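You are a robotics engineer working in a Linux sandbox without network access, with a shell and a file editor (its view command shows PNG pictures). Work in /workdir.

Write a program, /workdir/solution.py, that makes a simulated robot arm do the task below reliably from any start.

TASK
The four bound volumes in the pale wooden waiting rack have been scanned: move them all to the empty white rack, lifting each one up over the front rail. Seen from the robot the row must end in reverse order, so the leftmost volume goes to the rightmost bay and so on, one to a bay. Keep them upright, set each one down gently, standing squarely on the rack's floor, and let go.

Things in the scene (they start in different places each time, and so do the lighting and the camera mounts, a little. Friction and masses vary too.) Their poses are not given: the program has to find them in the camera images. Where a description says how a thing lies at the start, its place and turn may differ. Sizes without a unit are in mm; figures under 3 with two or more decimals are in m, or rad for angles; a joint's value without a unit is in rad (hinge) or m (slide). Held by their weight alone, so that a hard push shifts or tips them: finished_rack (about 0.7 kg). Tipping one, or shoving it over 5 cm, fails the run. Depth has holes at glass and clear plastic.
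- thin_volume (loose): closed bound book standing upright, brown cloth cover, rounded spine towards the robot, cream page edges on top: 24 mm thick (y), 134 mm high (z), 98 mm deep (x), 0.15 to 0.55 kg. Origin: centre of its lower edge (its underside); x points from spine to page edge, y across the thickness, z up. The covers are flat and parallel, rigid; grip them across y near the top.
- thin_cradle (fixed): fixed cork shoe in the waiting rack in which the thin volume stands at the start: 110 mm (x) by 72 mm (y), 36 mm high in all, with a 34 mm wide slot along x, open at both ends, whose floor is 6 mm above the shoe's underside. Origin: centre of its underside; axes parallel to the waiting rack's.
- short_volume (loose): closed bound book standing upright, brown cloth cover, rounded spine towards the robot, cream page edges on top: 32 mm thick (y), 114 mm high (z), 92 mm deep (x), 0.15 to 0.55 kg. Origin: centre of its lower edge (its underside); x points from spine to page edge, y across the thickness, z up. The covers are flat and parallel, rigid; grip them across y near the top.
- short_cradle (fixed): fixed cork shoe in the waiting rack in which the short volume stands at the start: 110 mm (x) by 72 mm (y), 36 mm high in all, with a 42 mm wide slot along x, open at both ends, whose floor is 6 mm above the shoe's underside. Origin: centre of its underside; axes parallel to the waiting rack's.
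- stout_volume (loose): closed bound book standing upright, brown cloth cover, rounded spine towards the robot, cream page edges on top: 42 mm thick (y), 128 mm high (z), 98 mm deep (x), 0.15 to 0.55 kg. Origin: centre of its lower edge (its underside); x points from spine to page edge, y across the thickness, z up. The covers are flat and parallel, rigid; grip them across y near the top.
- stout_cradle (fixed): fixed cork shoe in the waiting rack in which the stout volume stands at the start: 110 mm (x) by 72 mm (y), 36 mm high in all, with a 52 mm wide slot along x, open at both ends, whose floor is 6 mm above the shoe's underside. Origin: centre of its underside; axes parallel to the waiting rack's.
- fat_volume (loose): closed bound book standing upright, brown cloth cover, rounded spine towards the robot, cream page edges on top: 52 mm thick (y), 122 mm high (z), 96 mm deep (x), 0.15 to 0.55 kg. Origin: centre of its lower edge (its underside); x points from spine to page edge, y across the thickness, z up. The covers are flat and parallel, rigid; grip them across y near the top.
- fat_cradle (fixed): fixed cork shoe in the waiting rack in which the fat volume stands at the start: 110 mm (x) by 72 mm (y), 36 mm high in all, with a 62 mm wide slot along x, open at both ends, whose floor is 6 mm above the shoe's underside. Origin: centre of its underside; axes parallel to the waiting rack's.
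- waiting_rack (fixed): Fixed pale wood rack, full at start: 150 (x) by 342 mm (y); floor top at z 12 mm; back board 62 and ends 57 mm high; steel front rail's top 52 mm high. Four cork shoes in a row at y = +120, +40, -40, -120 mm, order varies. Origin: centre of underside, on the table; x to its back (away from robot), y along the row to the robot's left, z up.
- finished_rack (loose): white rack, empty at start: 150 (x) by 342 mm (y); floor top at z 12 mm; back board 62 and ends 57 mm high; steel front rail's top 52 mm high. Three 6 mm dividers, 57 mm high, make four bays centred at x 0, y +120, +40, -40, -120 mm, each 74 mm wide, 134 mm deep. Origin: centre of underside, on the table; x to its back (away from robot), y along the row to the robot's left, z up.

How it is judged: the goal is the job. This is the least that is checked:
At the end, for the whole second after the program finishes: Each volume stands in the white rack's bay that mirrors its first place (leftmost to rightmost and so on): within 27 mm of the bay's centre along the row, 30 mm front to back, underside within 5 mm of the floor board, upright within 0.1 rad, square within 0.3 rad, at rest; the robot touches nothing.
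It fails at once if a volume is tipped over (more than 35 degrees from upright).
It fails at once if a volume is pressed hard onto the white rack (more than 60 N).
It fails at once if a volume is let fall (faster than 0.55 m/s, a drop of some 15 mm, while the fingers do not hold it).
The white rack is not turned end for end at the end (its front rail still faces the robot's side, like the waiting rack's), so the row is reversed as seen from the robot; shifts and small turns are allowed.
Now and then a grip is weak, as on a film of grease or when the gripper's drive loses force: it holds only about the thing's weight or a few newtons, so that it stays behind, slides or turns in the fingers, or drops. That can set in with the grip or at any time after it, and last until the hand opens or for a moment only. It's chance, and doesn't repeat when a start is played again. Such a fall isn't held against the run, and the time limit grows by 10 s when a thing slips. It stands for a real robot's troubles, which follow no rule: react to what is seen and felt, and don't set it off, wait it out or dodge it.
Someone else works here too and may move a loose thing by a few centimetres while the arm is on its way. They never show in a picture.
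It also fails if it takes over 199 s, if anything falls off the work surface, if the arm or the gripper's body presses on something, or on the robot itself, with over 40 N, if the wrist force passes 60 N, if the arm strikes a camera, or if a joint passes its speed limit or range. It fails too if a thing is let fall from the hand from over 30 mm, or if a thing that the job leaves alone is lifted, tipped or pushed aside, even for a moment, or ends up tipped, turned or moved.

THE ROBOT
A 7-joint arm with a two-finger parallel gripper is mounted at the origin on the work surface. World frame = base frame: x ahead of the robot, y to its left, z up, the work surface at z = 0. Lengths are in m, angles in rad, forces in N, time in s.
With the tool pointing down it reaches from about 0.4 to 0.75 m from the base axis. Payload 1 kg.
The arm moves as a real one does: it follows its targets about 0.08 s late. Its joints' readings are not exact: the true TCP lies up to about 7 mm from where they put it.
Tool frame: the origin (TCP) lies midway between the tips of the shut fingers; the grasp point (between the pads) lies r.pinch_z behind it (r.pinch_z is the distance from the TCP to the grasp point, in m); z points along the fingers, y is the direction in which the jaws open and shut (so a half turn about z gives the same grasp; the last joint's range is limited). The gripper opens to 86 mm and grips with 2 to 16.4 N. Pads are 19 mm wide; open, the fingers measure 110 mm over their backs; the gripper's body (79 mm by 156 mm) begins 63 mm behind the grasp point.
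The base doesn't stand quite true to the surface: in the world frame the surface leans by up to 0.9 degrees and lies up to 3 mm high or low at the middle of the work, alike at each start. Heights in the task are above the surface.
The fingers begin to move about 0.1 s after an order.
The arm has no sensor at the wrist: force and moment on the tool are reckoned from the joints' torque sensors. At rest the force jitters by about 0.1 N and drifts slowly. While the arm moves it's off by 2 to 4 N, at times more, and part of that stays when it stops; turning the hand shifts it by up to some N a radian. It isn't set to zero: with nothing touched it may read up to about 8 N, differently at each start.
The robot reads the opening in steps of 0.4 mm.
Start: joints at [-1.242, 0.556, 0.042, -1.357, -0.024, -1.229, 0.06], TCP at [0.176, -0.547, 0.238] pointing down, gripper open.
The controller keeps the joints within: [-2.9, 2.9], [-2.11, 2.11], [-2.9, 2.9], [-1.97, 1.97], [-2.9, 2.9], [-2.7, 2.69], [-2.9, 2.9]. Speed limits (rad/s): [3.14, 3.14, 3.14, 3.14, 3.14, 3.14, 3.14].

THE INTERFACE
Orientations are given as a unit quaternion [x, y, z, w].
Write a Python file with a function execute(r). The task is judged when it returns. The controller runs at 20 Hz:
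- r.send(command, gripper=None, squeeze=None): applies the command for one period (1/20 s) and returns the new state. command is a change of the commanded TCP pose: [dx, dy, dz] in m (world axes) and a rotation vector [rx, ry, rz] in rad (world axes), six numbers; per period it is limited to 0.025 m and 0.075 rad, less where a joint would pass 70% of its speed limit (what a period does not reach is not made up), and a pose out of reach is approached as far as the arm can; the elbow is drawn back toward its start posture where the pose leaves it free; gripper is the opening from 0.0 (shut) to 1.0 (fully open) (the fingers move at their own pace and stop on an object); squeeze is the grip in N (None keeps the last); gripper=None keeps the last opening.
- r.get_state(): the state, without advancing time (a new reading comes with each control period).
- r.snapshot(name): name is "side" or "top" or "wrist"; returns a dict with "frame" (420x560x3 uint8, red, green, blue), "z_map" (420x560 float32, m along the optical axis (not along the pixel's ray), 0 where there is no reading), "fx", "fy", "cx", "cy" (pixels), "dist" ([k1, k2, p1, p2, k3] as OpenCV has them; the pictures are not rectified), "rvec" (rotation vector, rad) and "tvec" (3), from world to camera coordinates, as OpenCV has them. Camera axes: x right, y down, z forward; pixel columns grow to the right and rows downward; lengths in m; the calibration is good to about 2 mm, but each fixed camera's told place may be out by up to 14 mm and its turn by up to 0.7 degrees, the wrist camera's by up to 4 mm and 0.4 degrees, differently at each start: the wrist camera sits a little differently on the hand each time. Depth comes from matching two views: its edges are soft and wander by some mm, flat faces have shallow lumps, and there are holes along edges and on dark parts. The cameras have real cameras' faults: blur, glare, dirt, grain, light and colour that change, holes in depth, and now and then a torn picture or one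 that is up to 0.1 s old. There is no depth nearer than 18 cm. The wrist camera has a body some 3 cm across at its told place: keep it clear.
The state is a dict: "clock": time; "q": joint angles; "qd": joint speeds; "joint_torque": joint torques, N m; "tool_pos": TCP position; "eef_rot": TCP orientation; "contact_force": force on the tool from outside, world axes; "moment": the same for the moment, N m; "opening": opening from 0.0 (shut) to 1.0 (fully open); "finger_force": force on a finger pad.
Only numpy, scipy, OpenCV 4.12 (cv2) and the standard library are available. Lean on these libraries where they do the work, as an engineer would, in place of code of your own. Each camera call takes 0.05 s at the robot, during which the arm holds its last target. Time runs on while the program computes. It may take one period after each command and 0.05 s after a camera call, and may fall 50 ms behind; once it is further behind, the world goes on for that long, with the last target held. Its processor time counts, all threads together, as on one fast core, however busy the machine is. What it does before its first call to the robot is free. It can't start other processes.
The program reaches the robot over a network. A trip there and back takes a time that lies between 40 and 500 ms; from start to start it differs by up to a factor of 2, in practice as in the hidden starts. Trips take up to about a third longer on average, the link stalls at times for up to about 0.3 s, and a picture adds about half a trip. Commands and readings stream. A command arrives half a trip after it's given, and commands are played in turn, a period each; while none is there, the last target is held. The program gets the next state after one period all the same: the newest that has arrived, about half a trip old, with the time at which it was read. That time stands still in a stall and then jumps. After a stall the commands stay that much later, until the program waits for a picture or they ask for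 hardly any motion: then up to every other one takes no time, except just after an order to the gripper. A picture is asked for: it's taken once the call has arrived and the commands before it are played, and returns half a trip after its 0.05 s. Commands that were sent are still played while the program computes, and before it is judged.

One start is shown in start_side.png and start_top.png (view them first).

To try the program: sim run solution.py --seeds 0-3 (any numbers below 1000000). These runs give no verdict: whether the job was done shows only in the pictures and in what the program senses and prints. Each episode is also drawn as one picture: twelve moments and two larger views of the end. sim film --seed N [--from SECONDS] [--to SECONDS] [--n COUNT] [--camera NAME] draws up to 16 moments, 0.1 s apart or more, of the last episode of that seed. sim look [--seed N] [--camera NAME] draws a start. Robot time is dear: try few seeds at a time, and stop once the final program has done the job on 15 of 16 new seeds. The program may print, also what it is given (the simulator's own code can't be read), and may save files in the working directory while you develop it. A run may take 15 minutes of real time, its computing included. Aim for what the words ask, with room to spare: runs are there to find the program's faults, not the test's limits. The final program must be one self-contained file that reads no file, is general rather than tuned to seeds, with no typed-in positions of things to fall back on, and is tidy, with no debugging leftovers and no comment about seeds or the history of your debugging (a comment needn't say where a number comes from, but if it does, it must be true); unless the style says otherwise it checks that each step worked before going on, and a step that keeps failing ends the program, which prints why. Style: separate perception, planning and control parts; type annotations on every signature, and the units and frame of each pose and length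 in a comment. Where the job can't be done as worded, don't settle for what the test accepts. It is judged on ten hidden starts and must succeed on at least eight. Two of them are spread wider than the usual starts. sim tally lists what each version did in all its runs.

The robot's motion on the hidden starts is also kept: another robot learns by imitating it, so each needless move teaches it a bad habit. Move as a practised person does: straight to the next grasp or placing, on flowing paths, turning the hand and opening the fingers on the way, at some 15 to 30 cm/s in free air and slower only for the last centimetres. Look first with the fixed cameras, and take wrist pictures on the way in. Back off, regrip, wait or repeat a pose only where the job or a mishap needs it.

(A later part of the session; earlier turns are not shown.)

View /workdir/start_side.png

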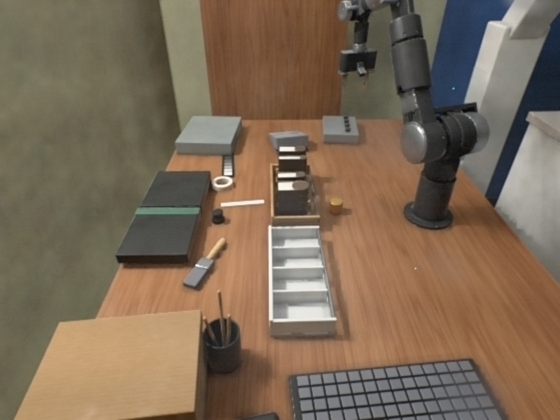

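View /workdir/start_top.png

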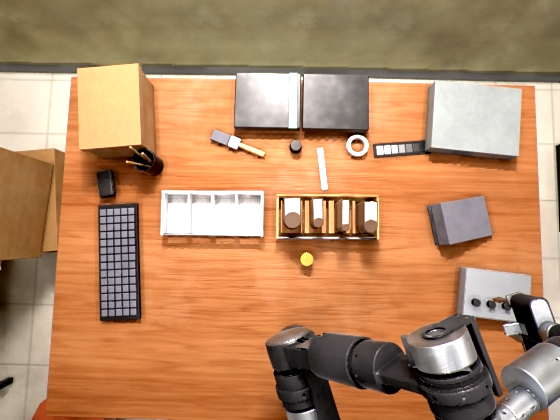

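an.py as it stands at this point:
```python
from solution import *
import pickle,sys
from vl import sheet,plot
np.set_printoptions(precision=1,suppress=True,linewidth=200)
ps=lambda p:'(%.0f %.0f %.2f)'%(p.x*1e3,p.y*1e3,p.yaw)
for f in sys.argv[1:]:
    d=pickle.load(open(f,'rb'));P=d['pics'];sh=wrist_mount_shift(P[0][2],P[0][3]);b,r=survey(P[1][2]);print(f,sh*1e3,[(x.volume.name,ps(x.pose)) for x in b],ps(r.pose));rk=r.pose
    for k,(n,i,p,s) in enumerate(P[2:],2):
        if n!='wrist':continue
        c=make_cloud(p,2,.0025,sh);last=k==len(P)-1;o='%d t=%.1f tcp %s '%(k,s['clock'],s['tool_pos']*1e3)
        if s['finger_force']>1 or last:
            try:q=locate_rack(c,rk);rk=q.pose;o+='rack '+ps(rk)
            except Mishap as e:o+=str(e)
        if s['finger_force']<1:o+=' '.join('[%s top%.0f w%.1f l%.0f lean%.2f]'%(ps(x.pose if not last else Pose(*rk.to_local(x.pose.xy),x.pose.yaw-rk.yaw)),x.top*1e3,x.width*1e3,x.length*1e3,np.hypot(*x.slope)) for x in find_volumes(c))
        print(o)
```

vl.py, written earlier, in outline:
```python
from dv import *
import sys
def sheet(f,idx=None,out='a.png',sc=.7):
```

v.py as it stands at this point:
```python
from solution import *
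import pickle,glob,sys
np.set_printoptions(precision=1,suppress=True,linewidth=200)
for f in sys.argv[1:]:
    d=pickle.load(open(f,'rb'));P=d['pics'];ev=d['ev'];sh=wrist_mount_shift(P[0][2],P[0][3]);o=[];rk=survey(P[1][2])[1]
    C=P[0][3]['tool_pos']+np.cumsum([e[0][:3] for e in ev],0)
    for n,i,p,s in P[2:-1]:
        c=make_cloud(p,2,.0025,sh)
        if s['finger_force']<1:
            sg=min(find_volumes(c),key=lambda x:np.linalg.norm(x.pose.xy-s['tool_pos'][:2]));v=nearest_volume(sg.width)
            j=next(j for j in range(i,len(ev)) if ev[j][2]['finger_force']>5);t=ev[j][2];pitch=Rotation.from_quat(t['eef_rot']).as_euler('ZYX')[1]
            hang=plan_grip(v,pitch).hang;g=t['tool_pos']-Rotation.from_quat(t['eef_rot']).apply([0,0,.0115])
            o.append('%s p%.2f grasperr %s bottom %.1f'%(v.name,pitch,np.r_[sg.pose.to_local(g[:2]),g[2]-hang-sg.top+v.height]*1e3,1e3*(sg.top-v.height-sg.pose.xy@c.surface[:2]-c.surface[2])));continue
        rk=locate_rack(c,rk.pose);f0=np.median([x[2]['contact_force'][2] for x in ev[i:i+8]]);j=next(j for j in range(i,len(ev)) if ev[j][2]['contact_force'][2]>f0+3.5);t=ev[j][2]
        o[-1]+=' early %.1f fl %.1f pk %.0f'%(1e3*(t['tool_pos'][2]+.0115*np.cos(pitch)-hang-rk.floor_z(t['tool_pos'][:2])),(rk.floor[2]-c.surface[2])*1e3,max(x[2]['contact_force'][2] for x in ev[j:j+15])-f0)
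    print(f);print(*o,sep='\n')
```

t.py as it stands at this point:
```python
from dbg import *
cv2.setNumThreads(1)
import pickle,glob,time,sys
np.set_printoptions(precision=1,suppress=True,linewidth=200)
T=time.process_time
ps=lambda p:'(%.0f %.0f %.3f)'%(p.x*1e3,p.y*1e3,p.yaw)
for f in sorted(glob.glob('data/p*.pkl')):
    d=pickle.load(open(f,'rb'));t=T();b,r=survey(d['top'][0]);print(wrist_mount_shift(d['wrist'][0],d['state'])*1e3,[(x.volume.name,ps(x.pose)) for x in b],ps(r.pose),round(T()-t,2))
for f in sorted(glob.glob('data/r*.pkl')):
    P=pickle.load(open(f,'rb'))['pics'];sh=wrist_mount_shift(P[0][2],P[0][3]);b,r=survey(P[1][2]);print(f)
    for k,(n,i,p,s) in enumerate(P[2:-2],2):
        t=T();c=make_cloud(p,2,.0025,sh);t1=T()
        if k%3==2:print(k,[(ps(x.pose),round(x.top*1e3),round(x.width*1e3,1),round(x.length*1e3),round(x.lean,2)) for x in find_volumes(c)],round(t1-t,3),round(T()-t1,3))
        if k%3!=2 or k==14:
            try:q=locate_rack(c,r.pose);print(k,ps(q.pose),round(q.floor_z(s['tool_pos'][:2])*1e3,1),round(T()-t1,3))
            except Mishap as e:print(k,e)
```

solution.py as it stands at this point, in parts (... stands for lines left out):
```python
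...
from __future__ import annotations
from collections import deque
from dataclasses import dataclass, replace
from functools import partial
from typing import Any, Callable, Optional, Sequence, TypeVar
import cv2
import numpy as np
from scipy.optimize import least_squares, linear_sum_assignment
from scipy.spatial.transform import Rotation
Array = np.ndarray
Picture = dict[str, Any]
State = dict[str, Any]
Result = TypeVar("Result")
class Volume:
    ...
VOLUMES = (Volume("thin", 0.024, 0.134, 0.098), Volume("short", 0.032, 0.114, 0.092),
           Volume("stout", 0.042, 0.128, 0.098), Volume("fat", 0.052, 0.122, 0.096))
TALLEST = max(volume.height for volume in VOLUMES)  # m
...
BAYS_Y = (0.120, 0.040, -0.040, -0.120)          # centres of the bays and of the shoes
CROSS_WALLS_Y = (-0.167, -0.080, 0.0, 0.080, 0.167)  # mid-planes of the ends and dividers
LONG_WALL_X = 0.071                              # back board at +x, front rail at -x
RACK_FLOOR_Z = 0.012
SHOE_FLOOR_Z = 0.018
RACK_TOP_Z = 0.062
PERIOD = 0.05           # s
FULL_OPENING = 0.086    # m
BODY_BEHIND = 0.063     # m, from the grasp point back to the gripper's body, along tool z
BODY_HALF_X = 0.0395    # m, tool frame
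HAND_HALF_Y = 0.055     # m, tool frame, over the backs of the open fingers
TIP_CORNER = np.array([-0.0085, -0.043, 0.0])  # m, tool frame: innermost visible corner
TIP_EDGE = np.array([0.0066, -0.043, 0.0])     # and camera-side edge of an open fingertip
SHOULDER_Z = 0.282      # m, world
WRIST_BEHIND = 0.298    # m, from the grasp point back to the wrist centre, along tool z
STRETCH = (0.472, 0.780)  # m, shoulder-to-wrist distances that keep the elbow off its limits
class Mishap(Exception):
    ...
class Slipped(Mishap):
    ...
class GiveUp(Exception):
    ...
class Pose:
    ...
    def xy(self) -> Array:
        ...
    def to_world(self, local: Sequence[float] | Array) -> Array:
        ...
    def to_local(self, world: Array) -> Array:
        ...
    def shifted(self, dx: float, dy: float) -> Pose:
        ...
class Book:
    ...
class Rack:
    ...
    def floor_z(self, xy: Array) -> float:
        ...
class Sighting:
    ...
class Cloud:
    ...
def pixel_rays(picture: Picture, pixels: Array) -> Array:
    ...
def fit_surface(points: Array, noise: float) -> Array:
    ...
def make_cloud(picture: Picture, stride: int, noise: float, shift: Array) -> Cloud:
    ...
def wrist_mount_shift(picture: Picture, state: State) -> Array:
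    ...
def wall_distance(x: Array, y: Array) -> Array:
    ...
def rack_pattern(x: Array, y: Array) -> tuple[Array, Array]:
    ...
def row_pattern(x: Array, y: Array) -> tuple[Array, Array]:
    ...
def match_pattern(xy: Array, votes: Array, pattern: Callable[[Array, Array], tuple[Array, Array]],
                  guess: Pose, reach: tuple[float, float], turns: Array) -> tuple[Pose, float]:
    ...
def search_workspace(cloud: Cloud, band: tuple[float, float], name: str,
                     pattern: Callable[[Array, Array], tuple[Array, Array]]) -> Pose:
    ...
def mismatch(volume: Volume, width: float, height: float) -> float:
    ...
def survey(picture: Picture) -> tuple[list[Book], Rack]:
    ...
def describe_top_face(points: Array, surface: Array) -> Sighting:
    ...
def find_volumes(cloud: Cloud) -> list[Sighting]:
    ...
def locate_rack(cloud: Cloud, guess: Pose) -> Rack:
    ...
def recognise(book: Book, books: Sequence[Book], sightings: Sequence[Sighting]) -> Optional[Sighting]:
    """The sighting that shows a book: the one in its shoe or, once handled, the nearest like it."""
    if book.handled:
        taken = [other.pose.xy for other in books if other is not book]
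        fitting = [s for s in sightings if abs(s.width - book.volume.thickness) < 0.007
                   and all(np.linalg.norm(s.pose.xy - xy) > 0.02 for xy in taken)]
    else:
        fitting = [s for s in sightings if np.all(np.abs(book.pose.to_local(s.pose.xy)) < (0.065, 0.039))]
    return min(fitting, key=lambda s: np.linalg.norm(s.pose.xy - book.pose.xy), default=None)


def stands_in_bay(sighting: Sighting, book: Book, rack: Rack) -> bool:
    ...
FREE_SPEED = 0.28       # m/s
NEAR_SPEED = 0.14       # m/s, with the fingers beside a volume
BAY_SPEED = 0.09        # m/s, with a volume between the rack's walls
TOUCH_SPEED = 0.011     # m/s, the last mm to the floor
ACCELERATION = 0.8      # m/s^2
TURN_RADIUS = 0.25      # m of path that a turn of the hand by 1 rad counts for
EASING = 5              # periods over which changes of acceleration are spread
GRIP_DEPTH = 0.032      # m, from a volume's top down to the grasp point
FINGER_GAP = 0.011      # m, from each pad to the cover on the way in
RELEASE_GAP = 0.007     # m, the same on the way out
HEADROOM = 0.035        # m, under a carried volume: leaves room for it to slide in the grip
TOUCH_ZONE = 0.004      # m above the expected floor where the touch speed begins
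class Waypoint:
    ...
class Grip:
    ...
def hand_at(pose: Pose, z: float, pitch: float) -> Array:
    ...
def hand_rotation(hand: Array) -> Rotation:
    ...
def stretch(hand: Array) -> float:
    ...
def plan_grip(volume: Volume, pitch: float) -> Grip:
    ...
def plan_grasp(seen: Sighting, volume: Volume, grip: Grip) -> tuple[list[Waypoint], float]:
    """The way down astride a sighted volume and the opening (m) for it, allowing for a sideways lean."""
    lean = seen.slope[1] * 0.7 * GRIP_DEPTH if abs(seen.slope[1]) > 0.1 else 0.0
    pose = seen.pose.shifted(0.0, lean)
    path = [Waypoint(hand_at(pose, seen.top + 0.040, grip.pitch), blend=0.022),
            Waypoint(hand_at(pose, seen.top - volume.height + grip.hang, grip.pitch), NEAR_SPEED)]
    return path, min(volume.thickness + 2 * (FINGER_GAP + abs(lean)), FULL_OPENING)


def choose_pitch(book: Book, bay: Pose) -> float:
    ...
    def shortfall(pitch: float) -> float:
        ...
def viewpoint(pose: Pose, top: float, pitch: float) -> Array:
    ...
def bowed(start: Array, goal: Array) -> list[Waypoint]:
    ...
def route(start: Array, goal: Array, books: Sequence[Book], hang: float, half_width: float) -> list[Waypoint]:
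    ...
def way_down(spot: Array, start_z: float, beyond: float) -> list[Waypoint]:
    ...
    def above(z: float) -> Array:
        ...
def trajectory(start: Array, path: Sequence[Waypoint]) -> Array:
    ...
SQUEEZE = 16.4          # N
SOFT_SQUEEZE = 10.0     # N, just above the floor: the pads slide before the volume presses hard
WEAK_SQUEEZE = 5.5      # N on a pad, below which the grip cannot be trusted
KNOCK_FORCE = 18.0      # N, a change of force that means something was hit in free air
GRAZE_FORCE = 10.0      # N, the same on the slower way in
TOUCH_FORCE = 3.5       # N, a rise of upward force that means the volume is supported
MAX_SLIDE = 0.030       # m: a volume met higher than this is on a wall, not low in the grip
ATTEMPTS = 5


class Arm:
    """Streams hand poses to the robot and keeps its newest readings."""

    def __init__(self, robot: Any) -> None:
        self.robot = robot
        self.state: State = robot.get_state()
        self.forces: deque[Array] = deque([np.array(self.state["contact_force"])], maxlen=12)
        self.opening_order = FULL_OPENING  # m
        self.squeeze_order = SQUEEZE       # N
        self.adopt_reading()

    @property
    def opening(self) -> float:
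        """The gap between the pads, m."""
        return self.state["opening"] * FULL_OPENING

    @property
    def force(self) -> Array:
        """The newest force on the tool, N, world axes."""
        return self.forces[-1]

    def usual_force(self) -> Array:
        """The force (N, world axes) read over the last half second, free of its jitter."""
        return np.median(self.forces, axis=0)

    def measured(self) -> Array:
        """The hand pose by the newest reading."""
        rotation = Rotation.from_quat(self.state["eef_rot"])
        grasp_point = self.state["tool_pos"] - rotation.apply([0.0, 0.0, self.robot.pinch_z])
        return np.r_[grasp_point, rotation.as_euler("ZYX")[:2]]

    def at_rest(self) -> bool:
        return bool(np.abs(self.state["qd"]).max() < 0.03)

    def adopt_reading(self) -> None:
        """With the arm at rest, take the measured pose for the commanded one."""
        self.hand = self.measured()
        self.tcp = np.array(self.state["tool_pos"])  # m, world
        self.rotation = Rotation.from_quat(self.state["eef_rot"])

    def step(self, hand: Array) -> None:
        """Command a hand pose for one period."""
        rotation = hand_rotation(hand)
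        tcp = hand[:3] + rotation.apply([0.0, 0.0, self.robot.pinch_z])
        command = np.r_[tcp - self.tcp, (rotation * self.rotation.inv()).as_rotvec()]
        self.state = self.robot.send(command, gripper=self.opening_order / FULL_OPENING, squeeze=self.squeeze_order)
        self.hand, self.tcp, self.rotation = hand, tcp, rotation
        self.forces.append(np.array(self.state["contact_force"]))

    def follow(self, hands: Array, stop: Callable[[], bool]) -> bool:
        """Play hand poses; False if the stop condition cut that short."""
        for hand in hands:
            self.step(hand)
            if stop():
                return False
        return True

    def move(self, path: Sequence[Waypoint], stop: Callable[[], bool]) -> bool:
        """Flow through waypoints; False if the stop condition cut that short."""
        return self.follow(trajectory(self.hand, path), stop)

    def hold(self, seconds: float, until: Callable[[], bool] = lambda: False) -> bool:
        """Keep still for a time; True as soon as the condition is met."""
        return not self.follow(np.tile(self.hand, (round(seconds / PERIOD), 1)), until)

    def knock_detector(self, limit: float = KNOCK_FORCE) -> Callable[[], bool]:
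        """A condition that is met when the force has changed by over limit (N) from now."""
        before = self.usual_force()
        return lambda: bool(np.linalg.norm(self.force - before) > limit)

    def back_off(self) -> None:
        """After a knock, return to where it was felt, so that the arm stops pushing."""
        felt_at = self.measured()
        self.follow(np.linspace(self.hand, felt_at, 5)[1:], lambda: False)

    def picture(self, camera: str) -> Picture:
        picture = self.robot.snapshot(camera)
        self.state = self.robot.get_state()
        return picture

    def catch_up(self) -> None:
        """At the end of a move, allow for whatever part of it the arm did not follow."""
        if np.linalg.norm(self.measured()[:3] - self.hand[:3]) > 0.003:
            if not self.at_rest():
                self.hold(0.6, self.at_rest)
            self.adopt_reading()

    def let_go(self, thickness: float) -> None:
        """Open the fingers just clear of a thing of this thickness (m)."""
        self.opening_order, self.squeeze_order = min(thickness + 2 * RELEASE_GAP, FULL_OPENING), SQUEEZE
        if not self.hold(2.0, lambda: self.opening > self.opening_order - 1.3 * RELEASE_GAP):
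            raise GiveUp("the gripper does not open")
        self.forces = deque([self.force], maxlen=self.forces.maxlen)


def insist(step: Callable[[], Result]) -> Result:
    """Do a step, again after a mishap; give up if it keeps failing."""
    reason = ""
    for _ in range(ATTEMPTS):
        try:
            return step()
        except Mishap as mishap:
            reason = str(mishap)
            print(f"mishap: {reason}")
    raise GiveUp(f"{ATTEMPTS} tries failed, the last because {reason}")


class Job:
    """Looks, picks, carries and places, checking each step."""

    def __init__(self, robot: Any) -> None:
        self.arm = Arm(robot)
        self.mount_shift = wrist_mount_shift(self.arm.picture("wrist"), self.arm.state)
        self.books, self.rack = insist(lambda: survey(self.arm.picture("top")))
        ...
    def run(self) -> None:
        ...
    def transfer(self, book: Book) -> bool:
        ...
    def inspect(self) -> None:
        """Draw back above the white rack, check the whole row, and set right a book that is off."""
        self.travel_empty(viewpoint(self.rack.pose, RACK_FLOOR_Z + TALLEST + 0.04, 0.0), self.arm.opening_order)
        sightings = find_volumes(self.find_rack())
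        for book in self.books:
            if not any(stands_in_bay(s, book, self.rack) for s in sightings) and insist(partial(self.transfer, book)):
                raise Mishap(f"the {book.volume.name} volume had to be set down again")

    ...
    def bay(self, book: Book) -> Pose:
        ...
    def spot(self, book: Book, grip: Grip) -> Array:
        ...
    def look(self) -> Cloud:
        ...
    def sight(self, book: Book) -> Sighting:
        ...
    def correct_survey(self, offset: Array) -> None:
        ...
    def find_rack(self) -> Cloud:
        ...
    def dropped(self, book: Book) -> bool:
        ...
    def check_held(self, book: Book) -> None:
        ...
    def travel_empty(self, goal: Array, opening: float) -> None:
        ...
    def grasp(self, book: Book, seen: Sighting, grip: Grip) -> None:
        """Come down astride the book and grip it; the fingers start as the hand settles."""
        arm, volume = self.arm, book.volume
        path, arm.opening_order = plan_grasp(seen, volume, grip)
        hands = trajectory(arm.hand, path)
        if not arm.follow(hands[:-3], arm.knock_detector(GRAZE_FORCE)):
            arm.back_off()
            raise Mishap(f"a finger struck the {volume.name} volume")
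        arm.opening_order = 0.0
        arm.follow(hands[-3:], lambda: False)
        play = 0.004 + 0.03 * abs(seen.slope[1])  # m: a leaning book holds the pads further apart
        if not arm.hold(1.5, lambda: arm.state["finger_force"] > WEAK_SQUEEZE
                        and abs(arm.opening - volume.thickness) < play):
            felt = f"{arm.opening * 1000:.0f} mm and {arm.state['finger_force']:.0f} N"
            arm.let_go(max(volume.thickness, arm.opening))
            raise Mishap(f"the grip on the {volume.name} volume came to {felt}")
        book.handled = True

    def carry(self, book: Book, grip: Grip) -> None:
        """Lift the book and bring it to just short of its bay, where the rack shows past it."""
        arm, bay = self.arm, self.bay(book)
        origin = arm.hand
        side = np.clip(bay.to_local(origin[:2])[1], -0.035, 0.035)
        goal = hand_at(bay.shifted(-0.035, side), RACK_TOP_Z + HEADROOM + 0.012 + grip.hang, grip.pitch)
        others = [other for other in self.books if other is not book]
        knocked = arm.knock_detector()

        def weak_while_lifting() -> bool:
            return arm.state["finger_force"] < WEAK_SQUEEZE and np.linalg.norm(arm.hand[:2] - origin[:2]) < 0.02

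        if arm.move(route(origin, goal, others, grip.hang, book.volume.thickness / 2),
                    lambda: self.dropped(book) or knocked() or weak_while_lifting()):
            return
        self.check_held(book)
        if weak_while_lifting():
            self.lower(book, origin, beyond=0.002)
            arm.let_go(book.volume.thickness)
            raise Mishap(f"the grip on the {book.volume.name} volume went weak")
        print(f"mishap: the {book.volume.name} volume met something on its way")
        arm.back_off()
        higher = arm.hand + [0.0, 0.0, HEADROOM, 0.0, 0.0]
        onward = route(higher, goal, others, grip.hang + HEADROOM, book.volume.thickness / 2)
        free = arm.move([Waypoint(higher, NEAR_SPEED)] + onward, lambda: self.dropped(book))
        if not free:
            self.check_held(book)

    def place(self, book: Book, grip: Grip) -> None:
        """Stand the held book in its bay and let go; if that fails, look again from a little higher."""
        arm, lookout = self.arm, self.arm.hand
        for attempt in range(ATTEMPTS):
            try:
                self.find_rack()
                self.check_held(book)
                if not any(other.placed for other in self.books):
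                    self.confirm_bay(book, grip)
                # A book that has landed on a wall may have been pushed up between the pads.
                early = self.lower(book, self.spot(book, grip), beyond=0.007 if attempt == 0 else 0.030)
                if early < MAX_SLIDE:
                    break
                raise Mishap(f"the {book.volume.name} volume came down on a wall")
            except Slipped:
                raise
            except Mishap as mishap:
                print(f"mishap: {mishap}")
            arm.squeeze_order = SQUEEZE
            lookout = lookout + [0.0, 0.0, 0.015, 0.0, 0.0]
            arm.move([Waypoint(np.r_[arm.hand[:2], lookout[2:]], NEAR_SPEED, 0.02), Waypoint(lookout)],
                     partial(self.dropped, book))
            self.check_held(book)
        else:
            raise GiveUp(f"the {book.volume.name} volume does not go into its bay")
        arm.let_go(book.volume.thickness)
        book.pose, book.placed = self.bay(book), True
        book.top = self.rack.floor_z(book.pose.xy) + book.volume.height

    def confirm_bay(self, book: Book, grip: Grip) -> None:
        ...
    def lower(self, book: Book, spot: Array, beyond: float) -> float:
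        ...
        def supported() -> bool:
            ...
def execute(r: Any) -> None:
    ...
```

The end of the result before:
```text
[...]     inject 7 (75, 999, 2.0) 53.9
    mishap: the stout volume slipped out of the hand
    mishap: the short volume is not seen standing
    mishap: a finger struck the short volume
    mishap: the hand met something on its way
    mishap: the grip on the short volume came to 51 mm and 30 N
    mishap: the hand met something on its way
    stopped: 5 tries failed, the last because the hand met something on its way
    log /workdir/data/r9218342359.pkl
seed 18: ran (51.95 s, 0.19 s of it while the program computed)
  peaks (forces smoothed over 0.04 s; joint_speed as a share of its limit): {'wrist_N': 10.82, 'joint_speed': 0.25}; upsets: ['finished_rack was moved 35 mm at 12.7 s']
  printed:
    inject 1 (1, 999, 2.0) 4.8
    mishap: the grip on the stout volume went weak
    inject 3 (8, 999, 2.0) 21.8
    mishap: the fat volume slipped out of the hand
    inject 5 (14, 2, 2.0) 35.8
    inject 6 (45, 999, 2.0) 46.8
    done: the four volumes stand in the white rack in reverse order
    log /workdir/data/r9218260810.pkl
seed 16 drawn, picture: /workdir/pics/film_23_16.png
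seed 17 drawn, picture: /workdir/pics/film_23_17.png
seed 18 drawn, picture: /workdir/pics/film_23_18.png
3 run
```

```bash
cd /workdir; python3 an.py data/r9218342359.pkl data/r9218260810.pkl data/r9218267940.pkl| cut -c1-300; python3 -c "
from vl import *
plot('data/r9218342359.pkl','b.png',35,80);n=len(pickle.load(open('data/r9218342359.pkl','rb'))['pics']);sheet('data/r9218342359.pkl',range(11,min(n,21)))"
```

View /workdir/a.png

View /workdir/b.png

```text
data/r9218342359.pkl [1.6 3.  0. ] [('thin', '(549 331 -0.05)'), ('short', '(558 257 -0.05)'), ('stout', '(550 178 -0.05)'), ('fat', '(544 97 -0.05)')] (502 -204 0.05)
2 t=5.0 tcp [514.1 328.7 224.6] [(555 166 0.05) top148 w41.1 l91 lean0.05] [(559 324 -0.02) top151 w22.9 l92 lean0.06] [(566 244 -0.04) top133 w32.2 l88 lean0.04]
3 t=9.3 tcp [524.9 324.9 218.3] [(554 165 -0.02) top148 w41.0 l90 lean0.05] [(559 324 -0.03) top152 w22.8 l91 lean0.06] [(564 245 -0.02) top133 w32.0 l85 lean0.05]
4 t=14.5 tcp [ 481.6 -295.9  199.2] rack (511 -210 0.03)
5 t=15.8 tcp [ 514.8 -329.6  157. ] rack (512 -210 0.02)
6 t=20.7 tcp [529.6 244.9 200.4] [(552 93 0.10) top142 w42.7 l92 lean0.06] [(554 164 -0.04) top147 w42.8 l91 lean0.05] [(566 246 -0.04) top132 w31.0 l85 lean0.05]
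7 t=26.1 tcp [530.4 247.5 199.3] [(550 95 0.13) top143 w39.7 l92 lean0.06] [(554 165 -0.06) top147 w41.7 l90 lean0.05] [(565 245 -0.05) top132 w31.0 l86 lean0.05]
8 t=30.7 tcp [ 476.8 -214.9  179.4] rack (509 -211 0.03)
9 t=35.8 tcp [519.2 167.  214.9] [(551 85 -0.06) top142 w51.6 l88 lean0.06] [(555 165 -0.04) top147 w41.4 l90 lean0.05]
10 t=41.9 tcp [520.4 167.3 213.4] [(552 85 -0.07) top142 w50.8 l88 lean0.06] [(554 165 -0.04) top147 w41.1 l90 lean0.05]
11 t=45.9 tcp [ 472.7 -134.6  193.3] rack (508 -210 0.03)
12 t=47.6 tcp [ 451.1 -152.1  214.2] [(504 -212 0.05) top131 w52.6 l90 lean0.84] [(510 -293 0.03) top109 w21.9 l89 lean0.70]
13 t=48.5 tcp [ 449.8 -151.9  239.1] [(512 -331 0.08) top148 w23.2 l96 lean0.33] [(504 -208 0.05) top131 w43.6 l88 lean0.95] [(512 -293 0.01) top109 w21.6 l85 lean0.69]
14 t=51.8 tcp [ 473.  -205.6  245.7] rack (512 -221 0.03)
15 t=55.3 tcp [ 477.2 -177.7  199.8] [(515 -330 0.04) top148 w24.5 l94 lean0.17] [(511 -291 0.06) top110 w21.4 l87 lean0.73] [(522 -169 0.00) top142 w40.8 l91 lean0.05]
16 t=57.2 tcp [516.2  86.9 209. ] [(552 86 -0.08) top141 w51.0 l88 lean0.06]
17 t=60.4 tcp [472.1 -64.9 186.3] rack (507 -209 0.05)
18 t=64.3 tcp [ 471.3 -211.   252.9] [(504 -89 0.07) top136 w52.0 l87 lean0.06] [(514 -331 0.04) top148 w24.7 l91 lean0.07] [(514 -290 0.03) top110 w21.9 l83 lean0.73] [(523 -168 -0.01) top142 w41.0 l91 lean0.05]
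19 t=65.4 tcp [ 476.  -249.7  195.7] [(504 -96 -0.09) top137 w42.3 l92 lean0.05] [(515 -331 0.02) top148 w25.3 l92 lean0.06] [(513 -291 0.10) top110 w23.9 l87 lean0.69] [(524 -168 -0.01) top142 w41.4 l92 lean0.05]
20 t=66.3 tcp [ 475.1 -249.   219.5] [(505 -89 0.09) top137 w52.8 l88 lean0.06] [(515 -331 0.05) top148 w25.5 l91 lean0.08] [(514 -293 0.06) top110 w26.4 l83 lean0.56] [(524 -168 -0.01) top142 w41.4 l91 lean0.05]
21 t=69.0 tcp [ 480.1 -294.8  182.9] rack (510 -198 0.02)[(0 -49 0.01) top110 w29.0 l88 lean0.03] [(5 -148 0.01) top107 w21.4 l91 lean0.56] [(9 52 -0.16) top143 w21.5 l86 lean0.53]
data/r9218260810.pkl [ 0.8 -1.5  0. ] [('short', '(555 -124 -0.15)'), ('thin', '(536 -199 -0.15)'), ('fat', '(518 -279 -0.15)'), ('stout', '(526 -360 -0.15)')] (566 268 0.00)
2 t=3.3 tcp [ 492.2 -358.9  217.7] [(515 -366 -0.12) top148 w40.5 l92 lean0.05] [(519 -286 -0.11) top142 w51.2 l77 lean0.06] [(530 -206 -0.13) top154 w25.4 l94 lean0.12]
3 t=7.7 tcp [ 481.4 -360.6  215.6] [(513 -367 -0.13) top148 w41.1 l91 lean0.05] [(513 -285 -0.12) top142 w51.0 l89 lean0.05] [(531 -206 -0.11) top154 w25.4 l91 lean0.18]
4 t=13.2 tcp [519.5 349.3 193.9] rack (577 273 0.02)
5 t=14.6 tcp [575.6 393.7 147.6] rack (579 275 0.02)
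6 t=20.0 tcp [ 478.7 -278.9  211.5] [(512 -285 -0.12) top142 w50.7 l88 lean0.06] [(529 -206 -0.12) top153 w24.0 l92 lean0.03] [(546 -128 -0.10) top134 w33.9 l86 lean0.05]
7 t=23.3 tcp [ 474.5 -277.6  210.3] [(505 -283 -0.14) top142 w50.7 l89 lean0.06] [(529 -206 -0.13) top153 w24.3 l91 lean0.03] [(547 -128 -0.14) top133 w33.0 l86 lean0.05]
8 t=28.2 tcp [543.2 280.9 187.7] rack (578 275 0.02)
9 t=33.7 tcp [ 493.8 -200.9  222.7] [(527 -206 -0.12) top153 w23.2 l91 lean0.07] [(545 -128 -0.14) top133 w31.9 l85 lean0.04]
10 t=38.0 tcp [544.2 199.5 199.7] rack (578 274 0.02)
11 t=42.8 tcp [ 509.8 -122.6  201.1] [(544 -129 -0.13) top133 w30.9 l85 lean0.06]
12 t=46.3 tcp [545.4 118.5 179.4] rack (578 274 0.02)
13 t=50.5 tcp [543.3 272.4 253.7] rack (577 274 0.02)[(-0 -40 -0.01) top145 w24.1 l90 lean0.08] [(3 122 -0.01) top138 w41.6 l91 lean0.05] [(1 -123 -0.03) top126 w32.7 l85 lean0.05] [(3 40 -0.01) top133 w51.6 l87 lean0.06]
data/r9218267940.pkl [ 1.4 -1.5  0. ] [('stout', '(451 -104 -0.05)'), ('fat', '(437 -184 -0.05)'), ('short', '(444 -263 -0.05)'), ('thin', '(440 -343 -0.05)')] (414 312 0.10)
2 t=2.8 tcp [ 405.1 -344.8  224. ] [(444 -175 -0.14) top141 w50.3 l90 lean0.06] [(449 -334 -0.04) top152 w22.3 l93 lean0.07] [(452 -253 -0.07) top132 w31.6 l86 lean0.04]
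3 t=6.8 tcp [ 415.6 -331.9  219.7] [(447 -334 -0.04) top152 w23.1 l92 lean0.07] [(445 -173 -0.03) top141 w52.5 l88 lean0.06] [(451 -253 -0.06) top132 w32.5 l87 lean0.04]
4 t=12.3 tcp [379.3 403.2 199.7] rack (433 307 0.11)
5 t=13.4 tcp [422.4 426.6 151.1] rack (434 309 0.11)
6 t=18.6 tcp [ 417.  -250.1  201.4] [(444 -173 -0.04) top140 w51.5 l87 lean0.06] [(450 -253 -0.07) top132 w31.2 l85 lean0.05] [(461 -99 -0.19) top146 w38.1 l94 lean0.05]
7 t=23.8 tcp [ 416.9 -250.1  199.5] [(449 -254 -0.07) top132 w30.9 l86 lean0.05] [(444 -173 -0.05) top140 w51.6 l86 lean0.06] [(461 -100 -0.21) top146 w36.1 l93 lean0.05]
8 t=28.6 tcp [399.2 310.3 179.5] rack (433 308 0.11)
9 t=33.8 tcp [ 409.3 -171.2  209.5] [(442 -174 -0.04) top140 w50.8 l89 lean0.06] [(459 -94 -0.04) top145 w41.9 l92 lean0.05]
10 t=40.0 tcp [ 408.2 -171.8  207.4] [(441 -174 -0.03) top140 w50.6 l89 lean0.06] [(459 -94 -0.04) top145 w42.1 l92 lean0.05]
11 t=44.2 tcp [406.1 231.  187.3] rack (433 309 0.10)
12 t=48.8 tcp [424.6 -91.5 214. ] [(458 -94 -0.05) top145 w40.6 l91 lean0.05]
13 t=52.2 tcp [414.  149.8 193.4] rack (433 309 0.10)
14 t=55.9 tcp [398.9 303.6 253.3] rack (433 308 0.11)[(1 123 -0.01) top141 w24.6 l92 lean0.04] [(0 41 0.00) top122 w32.2 l84 lean0.05] [(-2 -40 -0.02) top132 w50.9 l89 lean0.06] [(-1 -120 -0.02) top138 w44.1 l90 lean0.05]
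```

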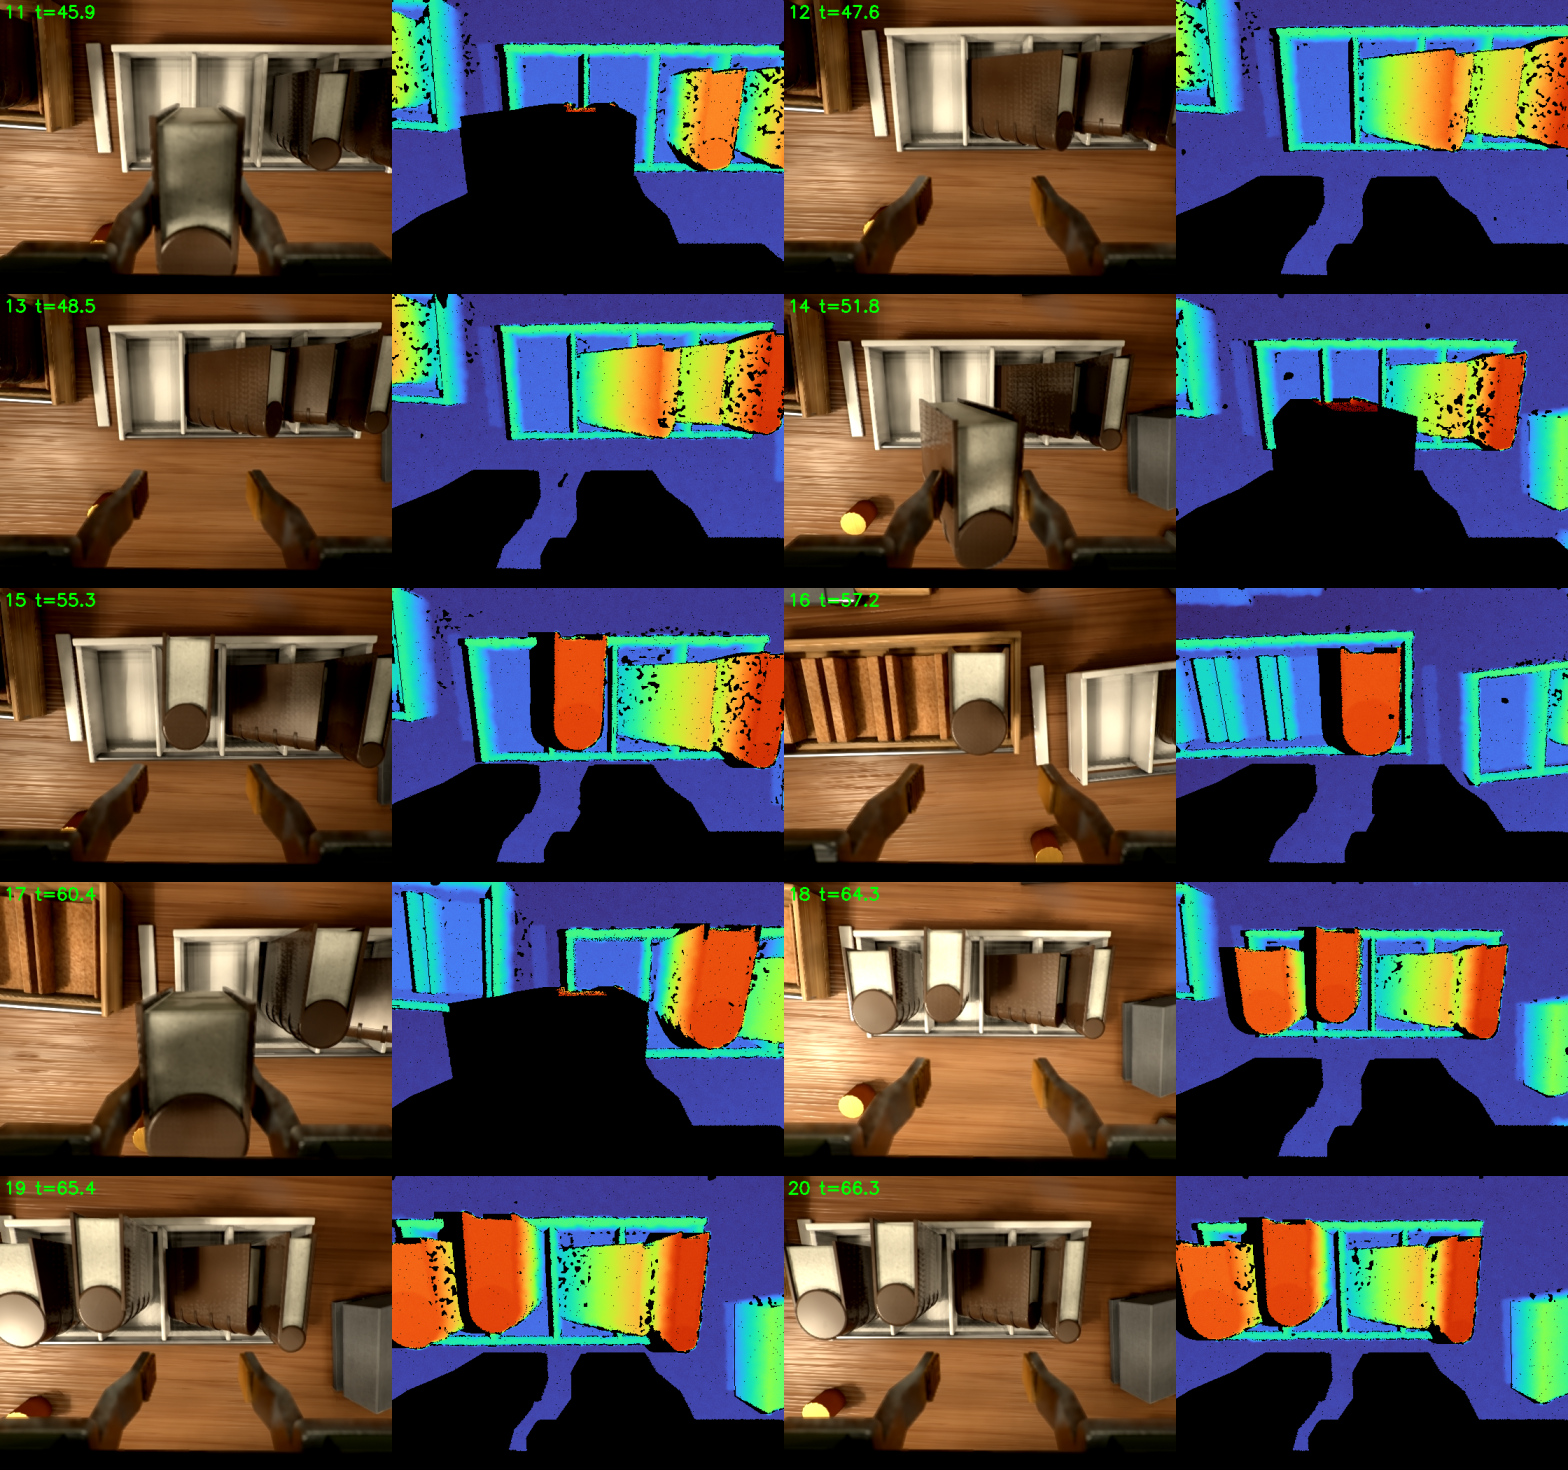

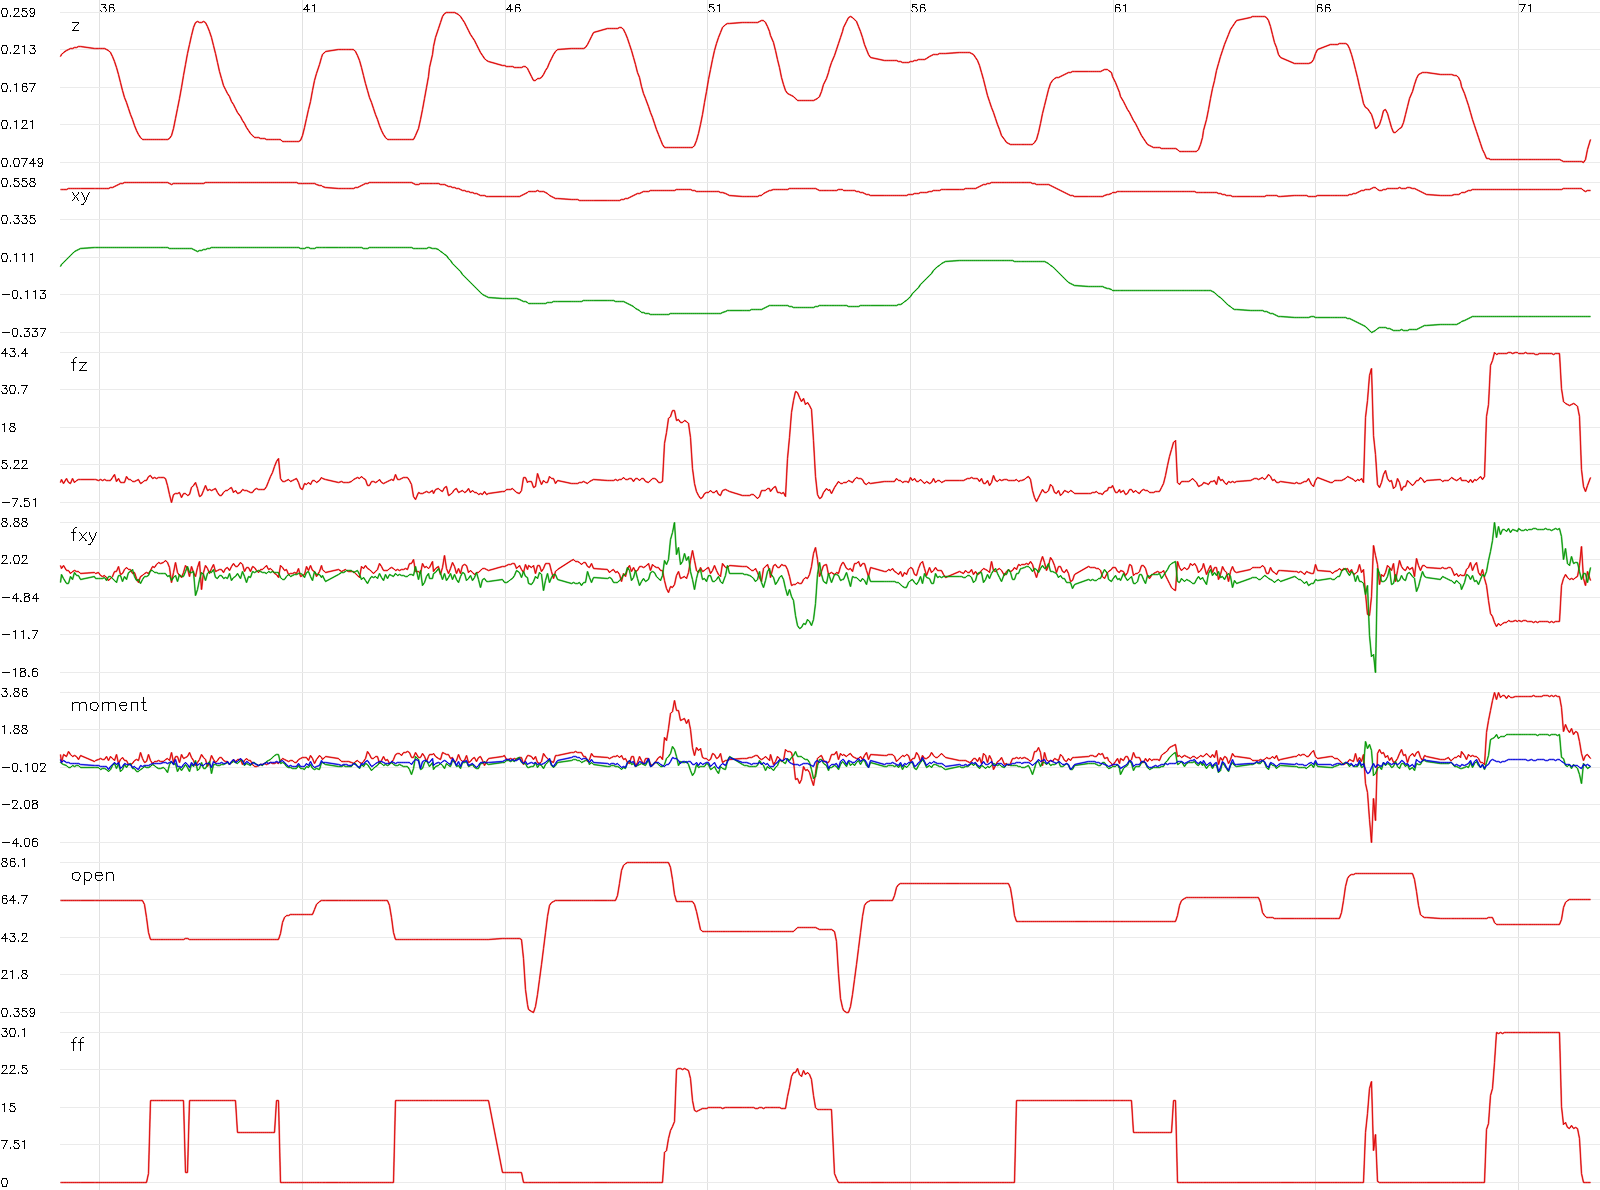

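```bash
cd /workdir; python3 - <<'E'
s=open('solution.py').read()
def rep(a,b):
    global s
    assert s.count(a)==1,a
    s=s.replace(a,b)
rep('''the nearest like it."""
''','''the nearest like it.

    A face that slopes steeply belongs to a fallen book, which cannot be gripped from above.
    """
''')
rep("abs(s.width - book.volume.thickness) < 0.007\n","abs(s.width - book.volume.thickness) < 0.007 and np.hypot(*s.slope) < 0.5\n")
rep('''            Waypoint(hand_at(pose, seen.top - volume.height + grip.hang, grip.pitch), NEAR_SPEED)]''','''            Waypoint(hand_at(pose, seen.top - volume.height + grip.hang, grip.pitch), speed)]''')
rep('''    pose = seen.pose.shifted(0.0, lean)
''','''    pose, speed = seen.pose.shifted(0.0, lean), NEAR_SPEED / 3 if lean else NEAR_SPEED
''')
a=s.index("class Arm:");b=s.index("def insist(")
s=s[:a]+'''class Arm:
    """Streams hand poses to the robot and keeps its last half second of readings."""

    def __init__(self, robot: Any) -> None:
        self.robot = robot
        self.states: deque[State] = deque([robot.get_state()], maxlen=12)
        self.opening_order = FULL_OPENING  # m
        self.squeeze_order = SQUEEZE       # N
        self.adopt_reading()

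    @property
    def state(self) -> State:
        return self.states[-1]

    @property
    def opening(self) -> float:
        """The gap between the pads, m."""
        return self.state["opening"] * FULL_OPENING

    @property
    def force(self) -> Array:
        """The newest force on the tool, N, world axes."""
        return np.asarray(self.state["contact_force"])

    def usual_force(self) -> Array:
        """The recent force on the tool without its jitter, N, world axes."""
        return np.median([state["contact_force"] for state in self.states], axis=0)

    def grip_is_weak(self) -> bool:
        """Whether the pads have pressed too little for more than an instant."""
        return all(state["finger_force"] < WEAK_SQUEEZE for state in list(self.states)[-3:])

    def at_rest(self) -> bool:
        return bool(np.abs(self.state["qd"]).max() < 0.03)

    def measured(self, periods_ago: int = 0) -> Array:
        """The hand pose by the newest reading, or an earlier one."""
        state = self.states[max(len(self.states) - 1 - periods_ago, 0)]
        rotation = Rotation.from_quat(state["eef_rot"])
        grasp_point = state["tool_pos"] - rotation.apply([0.0, 0.0, self.robot.pinch_z])
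        return np.r_[grasp_point, rotation.as_euler("ZYX")[:2]]

    def adopt_reading(self) -> None:
        """With the arm at rest, take the measured pose for the commanded one."""
        self.hand = self.measured()
        self.tcp = np.array(self.state["tool_pos"])  # m, world
        self.rotation = Rotation.from_quat(self.state["eef_rot"])

    def forget_contact(self) -> None:
        """Drop the readings of a contact that has ended."""
        self.states = deque([self.state], maxlen=self.states.maxlen)

    def step(self, hand: Array) -> None:
        """Command a hand pose for one period."""
        rotation = hand_rotation(hand)
        tcp = hand[:3] + rotation.apply([0.0, 0.0, self.robot.pinch_z])
        command = np.r_[tcp - self.tcp, (rotation * self.rotation.inv()).as_rotvec()]
        self.states.append(self.robot.send(command, self.opening_order / FULL_OPENING, self.squeeze_order))
        self.hand, self.tcp, self.rotation = hand, tcp, rotation

    def follow(self, hands: Array, stop: Callable[[], bool] = lambda: False) -> bool:
        """Play hand poses; False if the stop condition cut that short."""
        for hand in hands:
            self.step(hand)
            if stop():
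                return False
        return True

    def move(self, path: Sequence[Waypoint], stop: Callable[[], bool]) -> bool:
        """Flow through waypoints; False if the stop condition cut that short."""
        return self.follow(trajectory(self.hand, path), stop)

    def hold(self, seconds: float, until: Callable[[], bool] = lambda: False) -> bool:
        """Keep still for a time; True as soon as the condition is met."""
        return not self.follow(np.tile(self.hand, (round(seconds / PERIOD), 1)), until)

    def knock_detector(self, limit: float = KNOCK_FORCE) -> Callable[[], bool]:
        """A condition that is met when the force has changed by over limit (N) from now."""
        before = self.usual_force()
        return lambda: bool(np.linalg.norm(self.force - before) > limit)

    def back_off(self) -> None:
        """After a knock, return to where the hand was just before it."""
        self.follow(np.linspace(self.hand, self.measured(periods_ago=3), 8)[1:])
        self.hold(0.4)
        self.forget_contact()

    def picture(self, camera: str) -> Picture:
        picture = self.robot.snapshot(camera)
        self.states.append(self.robot.get_state())
        return picture

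    def catch_up(self) -> None:
        """At the end of a move, allow for whatever part of it the arm did not follow."""
        if np.linalg.norm(self.measured()[:3] - self.hand[:3]) > 0.003:
            if not self.at_rest():
                self.hold(0.6, self.at_rest)
            self.adopt_reading()

    def let_go(self, thickness: float) -> None:
        """Open the fingers just clear of a thing of this thickness (m)."""
        self.opening_order = min(thickness + 2 * RELEASE_GAP, FULL_OPENING)
        if not self.hold(2.0, lambda: self.opening > self.opening_order - RELEASE_GAP):
            raise GiveUp("the gripper does not open")
        self.forget_contact()


'''+s[b:]
rep("arm.follow(hands[-3:], lambda: False)","arm.follow(hands[-3:])")
rep('''arm.state["finger_force"] < WEAK_SQUEEZE and np.linalg''','''arm.grip_is_weak() and np.linalg''')
rep('''                self.find_rack()
                self.check_held(book)
                if not any(other.placed for other in self.books):
                    self.confirm_bay(book, grip)
''','''                first = not any(other.placed for other in self.books)
                if first or attempt > 0 or not arm.grip_is_weak():  # a sliding book leaves no time to look
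                    self.find_rack()
                    self.check_held(book)
                if first:
                    self.confirm_bay(book, grip)
''')
rep('''        free = arm.move([Waypoint(higher, NEAR_SPEED)] + onward, lambda: self.dropped(book))
        if not free:
            self.check_held(book)
''','''        if not arm.move([Waypoint(higher, NEAR_SPEED)] + onward, lambda: self.dropped(book) or knocked()):
            self.check_held(book)
            arm.back_off()
            raise GiveUp(f"the way of the {book.volume.name} volume is blocked")
''')
open('solution.py','w').write(s)
E
cat > v.py <<'E'
from solution import *
import pickle,glob
cv2.setNumThreads(1)
o=[];ms=[]
for f in sorted(glob.glob('data/r*.pkl')):
    P=pickle.load(open(f,'rb'))['pics'];c=make_cloud(P[1][2],1,.005,np.zeros(3));r=[];ms.append(wrist_mount_shift(P[0][2],P[0][3])[:2]*1e3)
    for band,pat in(((.105,.175),row_pattern),((.024,.08),rack_pattern)):
        xy=c.points[:,:2];v=np.where((c.heights>band[0])&(c.heights<band[1]),1.,-1.);A=(Pose(.55,0,0),(.26,.45),np.linspace(-.6,.6,25))
        p,sc=match_pattern(xy,v,pat,*A);l=np.abs(p.to_local(xy));v[(l[:,0]<.09)&(l[:,1]<.19)]=-1
        r+=[p.x,p.y,p.yaw,sc,match_pattern(xy,v,pat,*A)[1]]
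    o.append(r)
np.set_printoptions(precision=2,suppress=True,linewidth=200);o=np.array(o);print(o.min(0),o.max(0),sep='\n');print(np.mean(ms,0),np.abs(ms).max(0))
# planner over wide layouts
rng=np.random.default_rng(0);bad=0;worst=[];N=0
while N<300:
    sg=rng.choice([-1,1]);W=Pose(rng.uniform(.38,.68),sg*rng.uniform(.1,.34),rng.uniform(-.35,.35));K=Pose(rng.uniform(.35,.68),-sg*rng.uniform(.1,.34),rng.uniform(-.35,.35))
    rr=[np.hypot(*q.to_world([0,y])) for q in(W,K) for y in BAYS_Y]
    if abs(W.y-K.y)<.39 or min(rr)<.37 or max(rr)>.78:continue
    N+=1;B=[Book(VOLUMES[k],W.shifted(0,y),.018+VOLUMES[k].height,-y) for k,y in zip(rng.permutation(4),BAYS_Y)]
    h=np.array([.176,-.547,.249,-1.26,0]);lo,hi,clo,chi,gap,pm,vm=9,0,9,0,9,0,0
    for b in sorted(B,key=lambda b:-np.linalg.norm(b.pose.xy-K.to_world([0,b.bay_y]))):
        bay=K.shifted(0,b.bay_y);p=choose_pitch(b,bay);g=plan_grip(b.volume,p);pm=max(pm,abs(p))
        t1=trajectory(h,route(h,viewpoint(b.pose,b.top,p),B,.0115,HAND_HALF_Y))
        t2=trajectory(t1[-1],plan_grasp(Sighting(b.pose,b.top,0,0,0,np.zeros(2)),b.volume,g)[0]);h=t2[-1]
        O=[x for x in B if x is not b];goal=hand_at(bay.shifted(-.035,np.clip(bay.to_local(h[:2])[1],-.035,.035)),.109+g.hang,p)
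        t3=trajectory(h,route(h,goal,O,g.hang,b.volume.thickness/2));sp=hand_at(bay,.012+g.hang,p);t4=trajectory(t3[-1],way_down(sp,t3[-1][2],.007));h=sp
        for x in O:
            T=np.vstack([t3,t4]);l=np.abs(x.pose.to_local(T[:,:2]));d=np.maximum.reduce([l[:,0]-.098,l[:,1]-(x.volume.thickness+b.volume.thickness)/2,T[:,2]-g.hang-x.top]);gap=min(gap,d.min())
        T=np.vstack([t1,t2,t3,t4]);assert np.isfinite(T).all();S=[stretch(x) for x in T[::3]];lo=min(lo,min(S));hi=max(hi,max(S));e=[stretch(t2[-1]),stretch(sp)];clo=min(clo,*e);chi=max(chi,*e)
        vm=max(vm,*[np.abs(np.diff(t[:,3])).max() for t in(t1,t3)])
        b.pose,b.top=bay,.012+b.volume.height
    worst.append((lo,hi,clo,chi,gap,pm,vm))
np.set_printoptions(precision=3);print(np.percentile(worst,[0,2,10,50,90,98,100],axis=0))
E
OMP_NUM_THREADS=1 python3 v.py
```

```text
[ 0.43 -0.26 -0.2   0.72  0.15  0.36 -0.23 -0.15  0.64  0.49]
[0.61 0.31 0.15 0.87 0.25 0.64 0.32 0.15 0.77 0.59]
[0.67 0.53] [4.65 4.87]
[[0.445 0.633 0.456 0.514 0.02  0.    0.012]
 [0.456 0.633 0.463 0.573 0.02  0.    0.014]
 [0.466 0.647 0.474 0.617 0.021 0.    0.016]
 [0.477 0.724 0.504 0.701 0.024 0.    0.026]
 [0.549 0.768 0.601 0.749 0.027 0.21  0.04 ]
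 [0.607 0.773 0.658 0.757 0.028 0.3   0.045]
 [0.626 0.789 0.701 0.775 0.029 0.3   0.046]]
```

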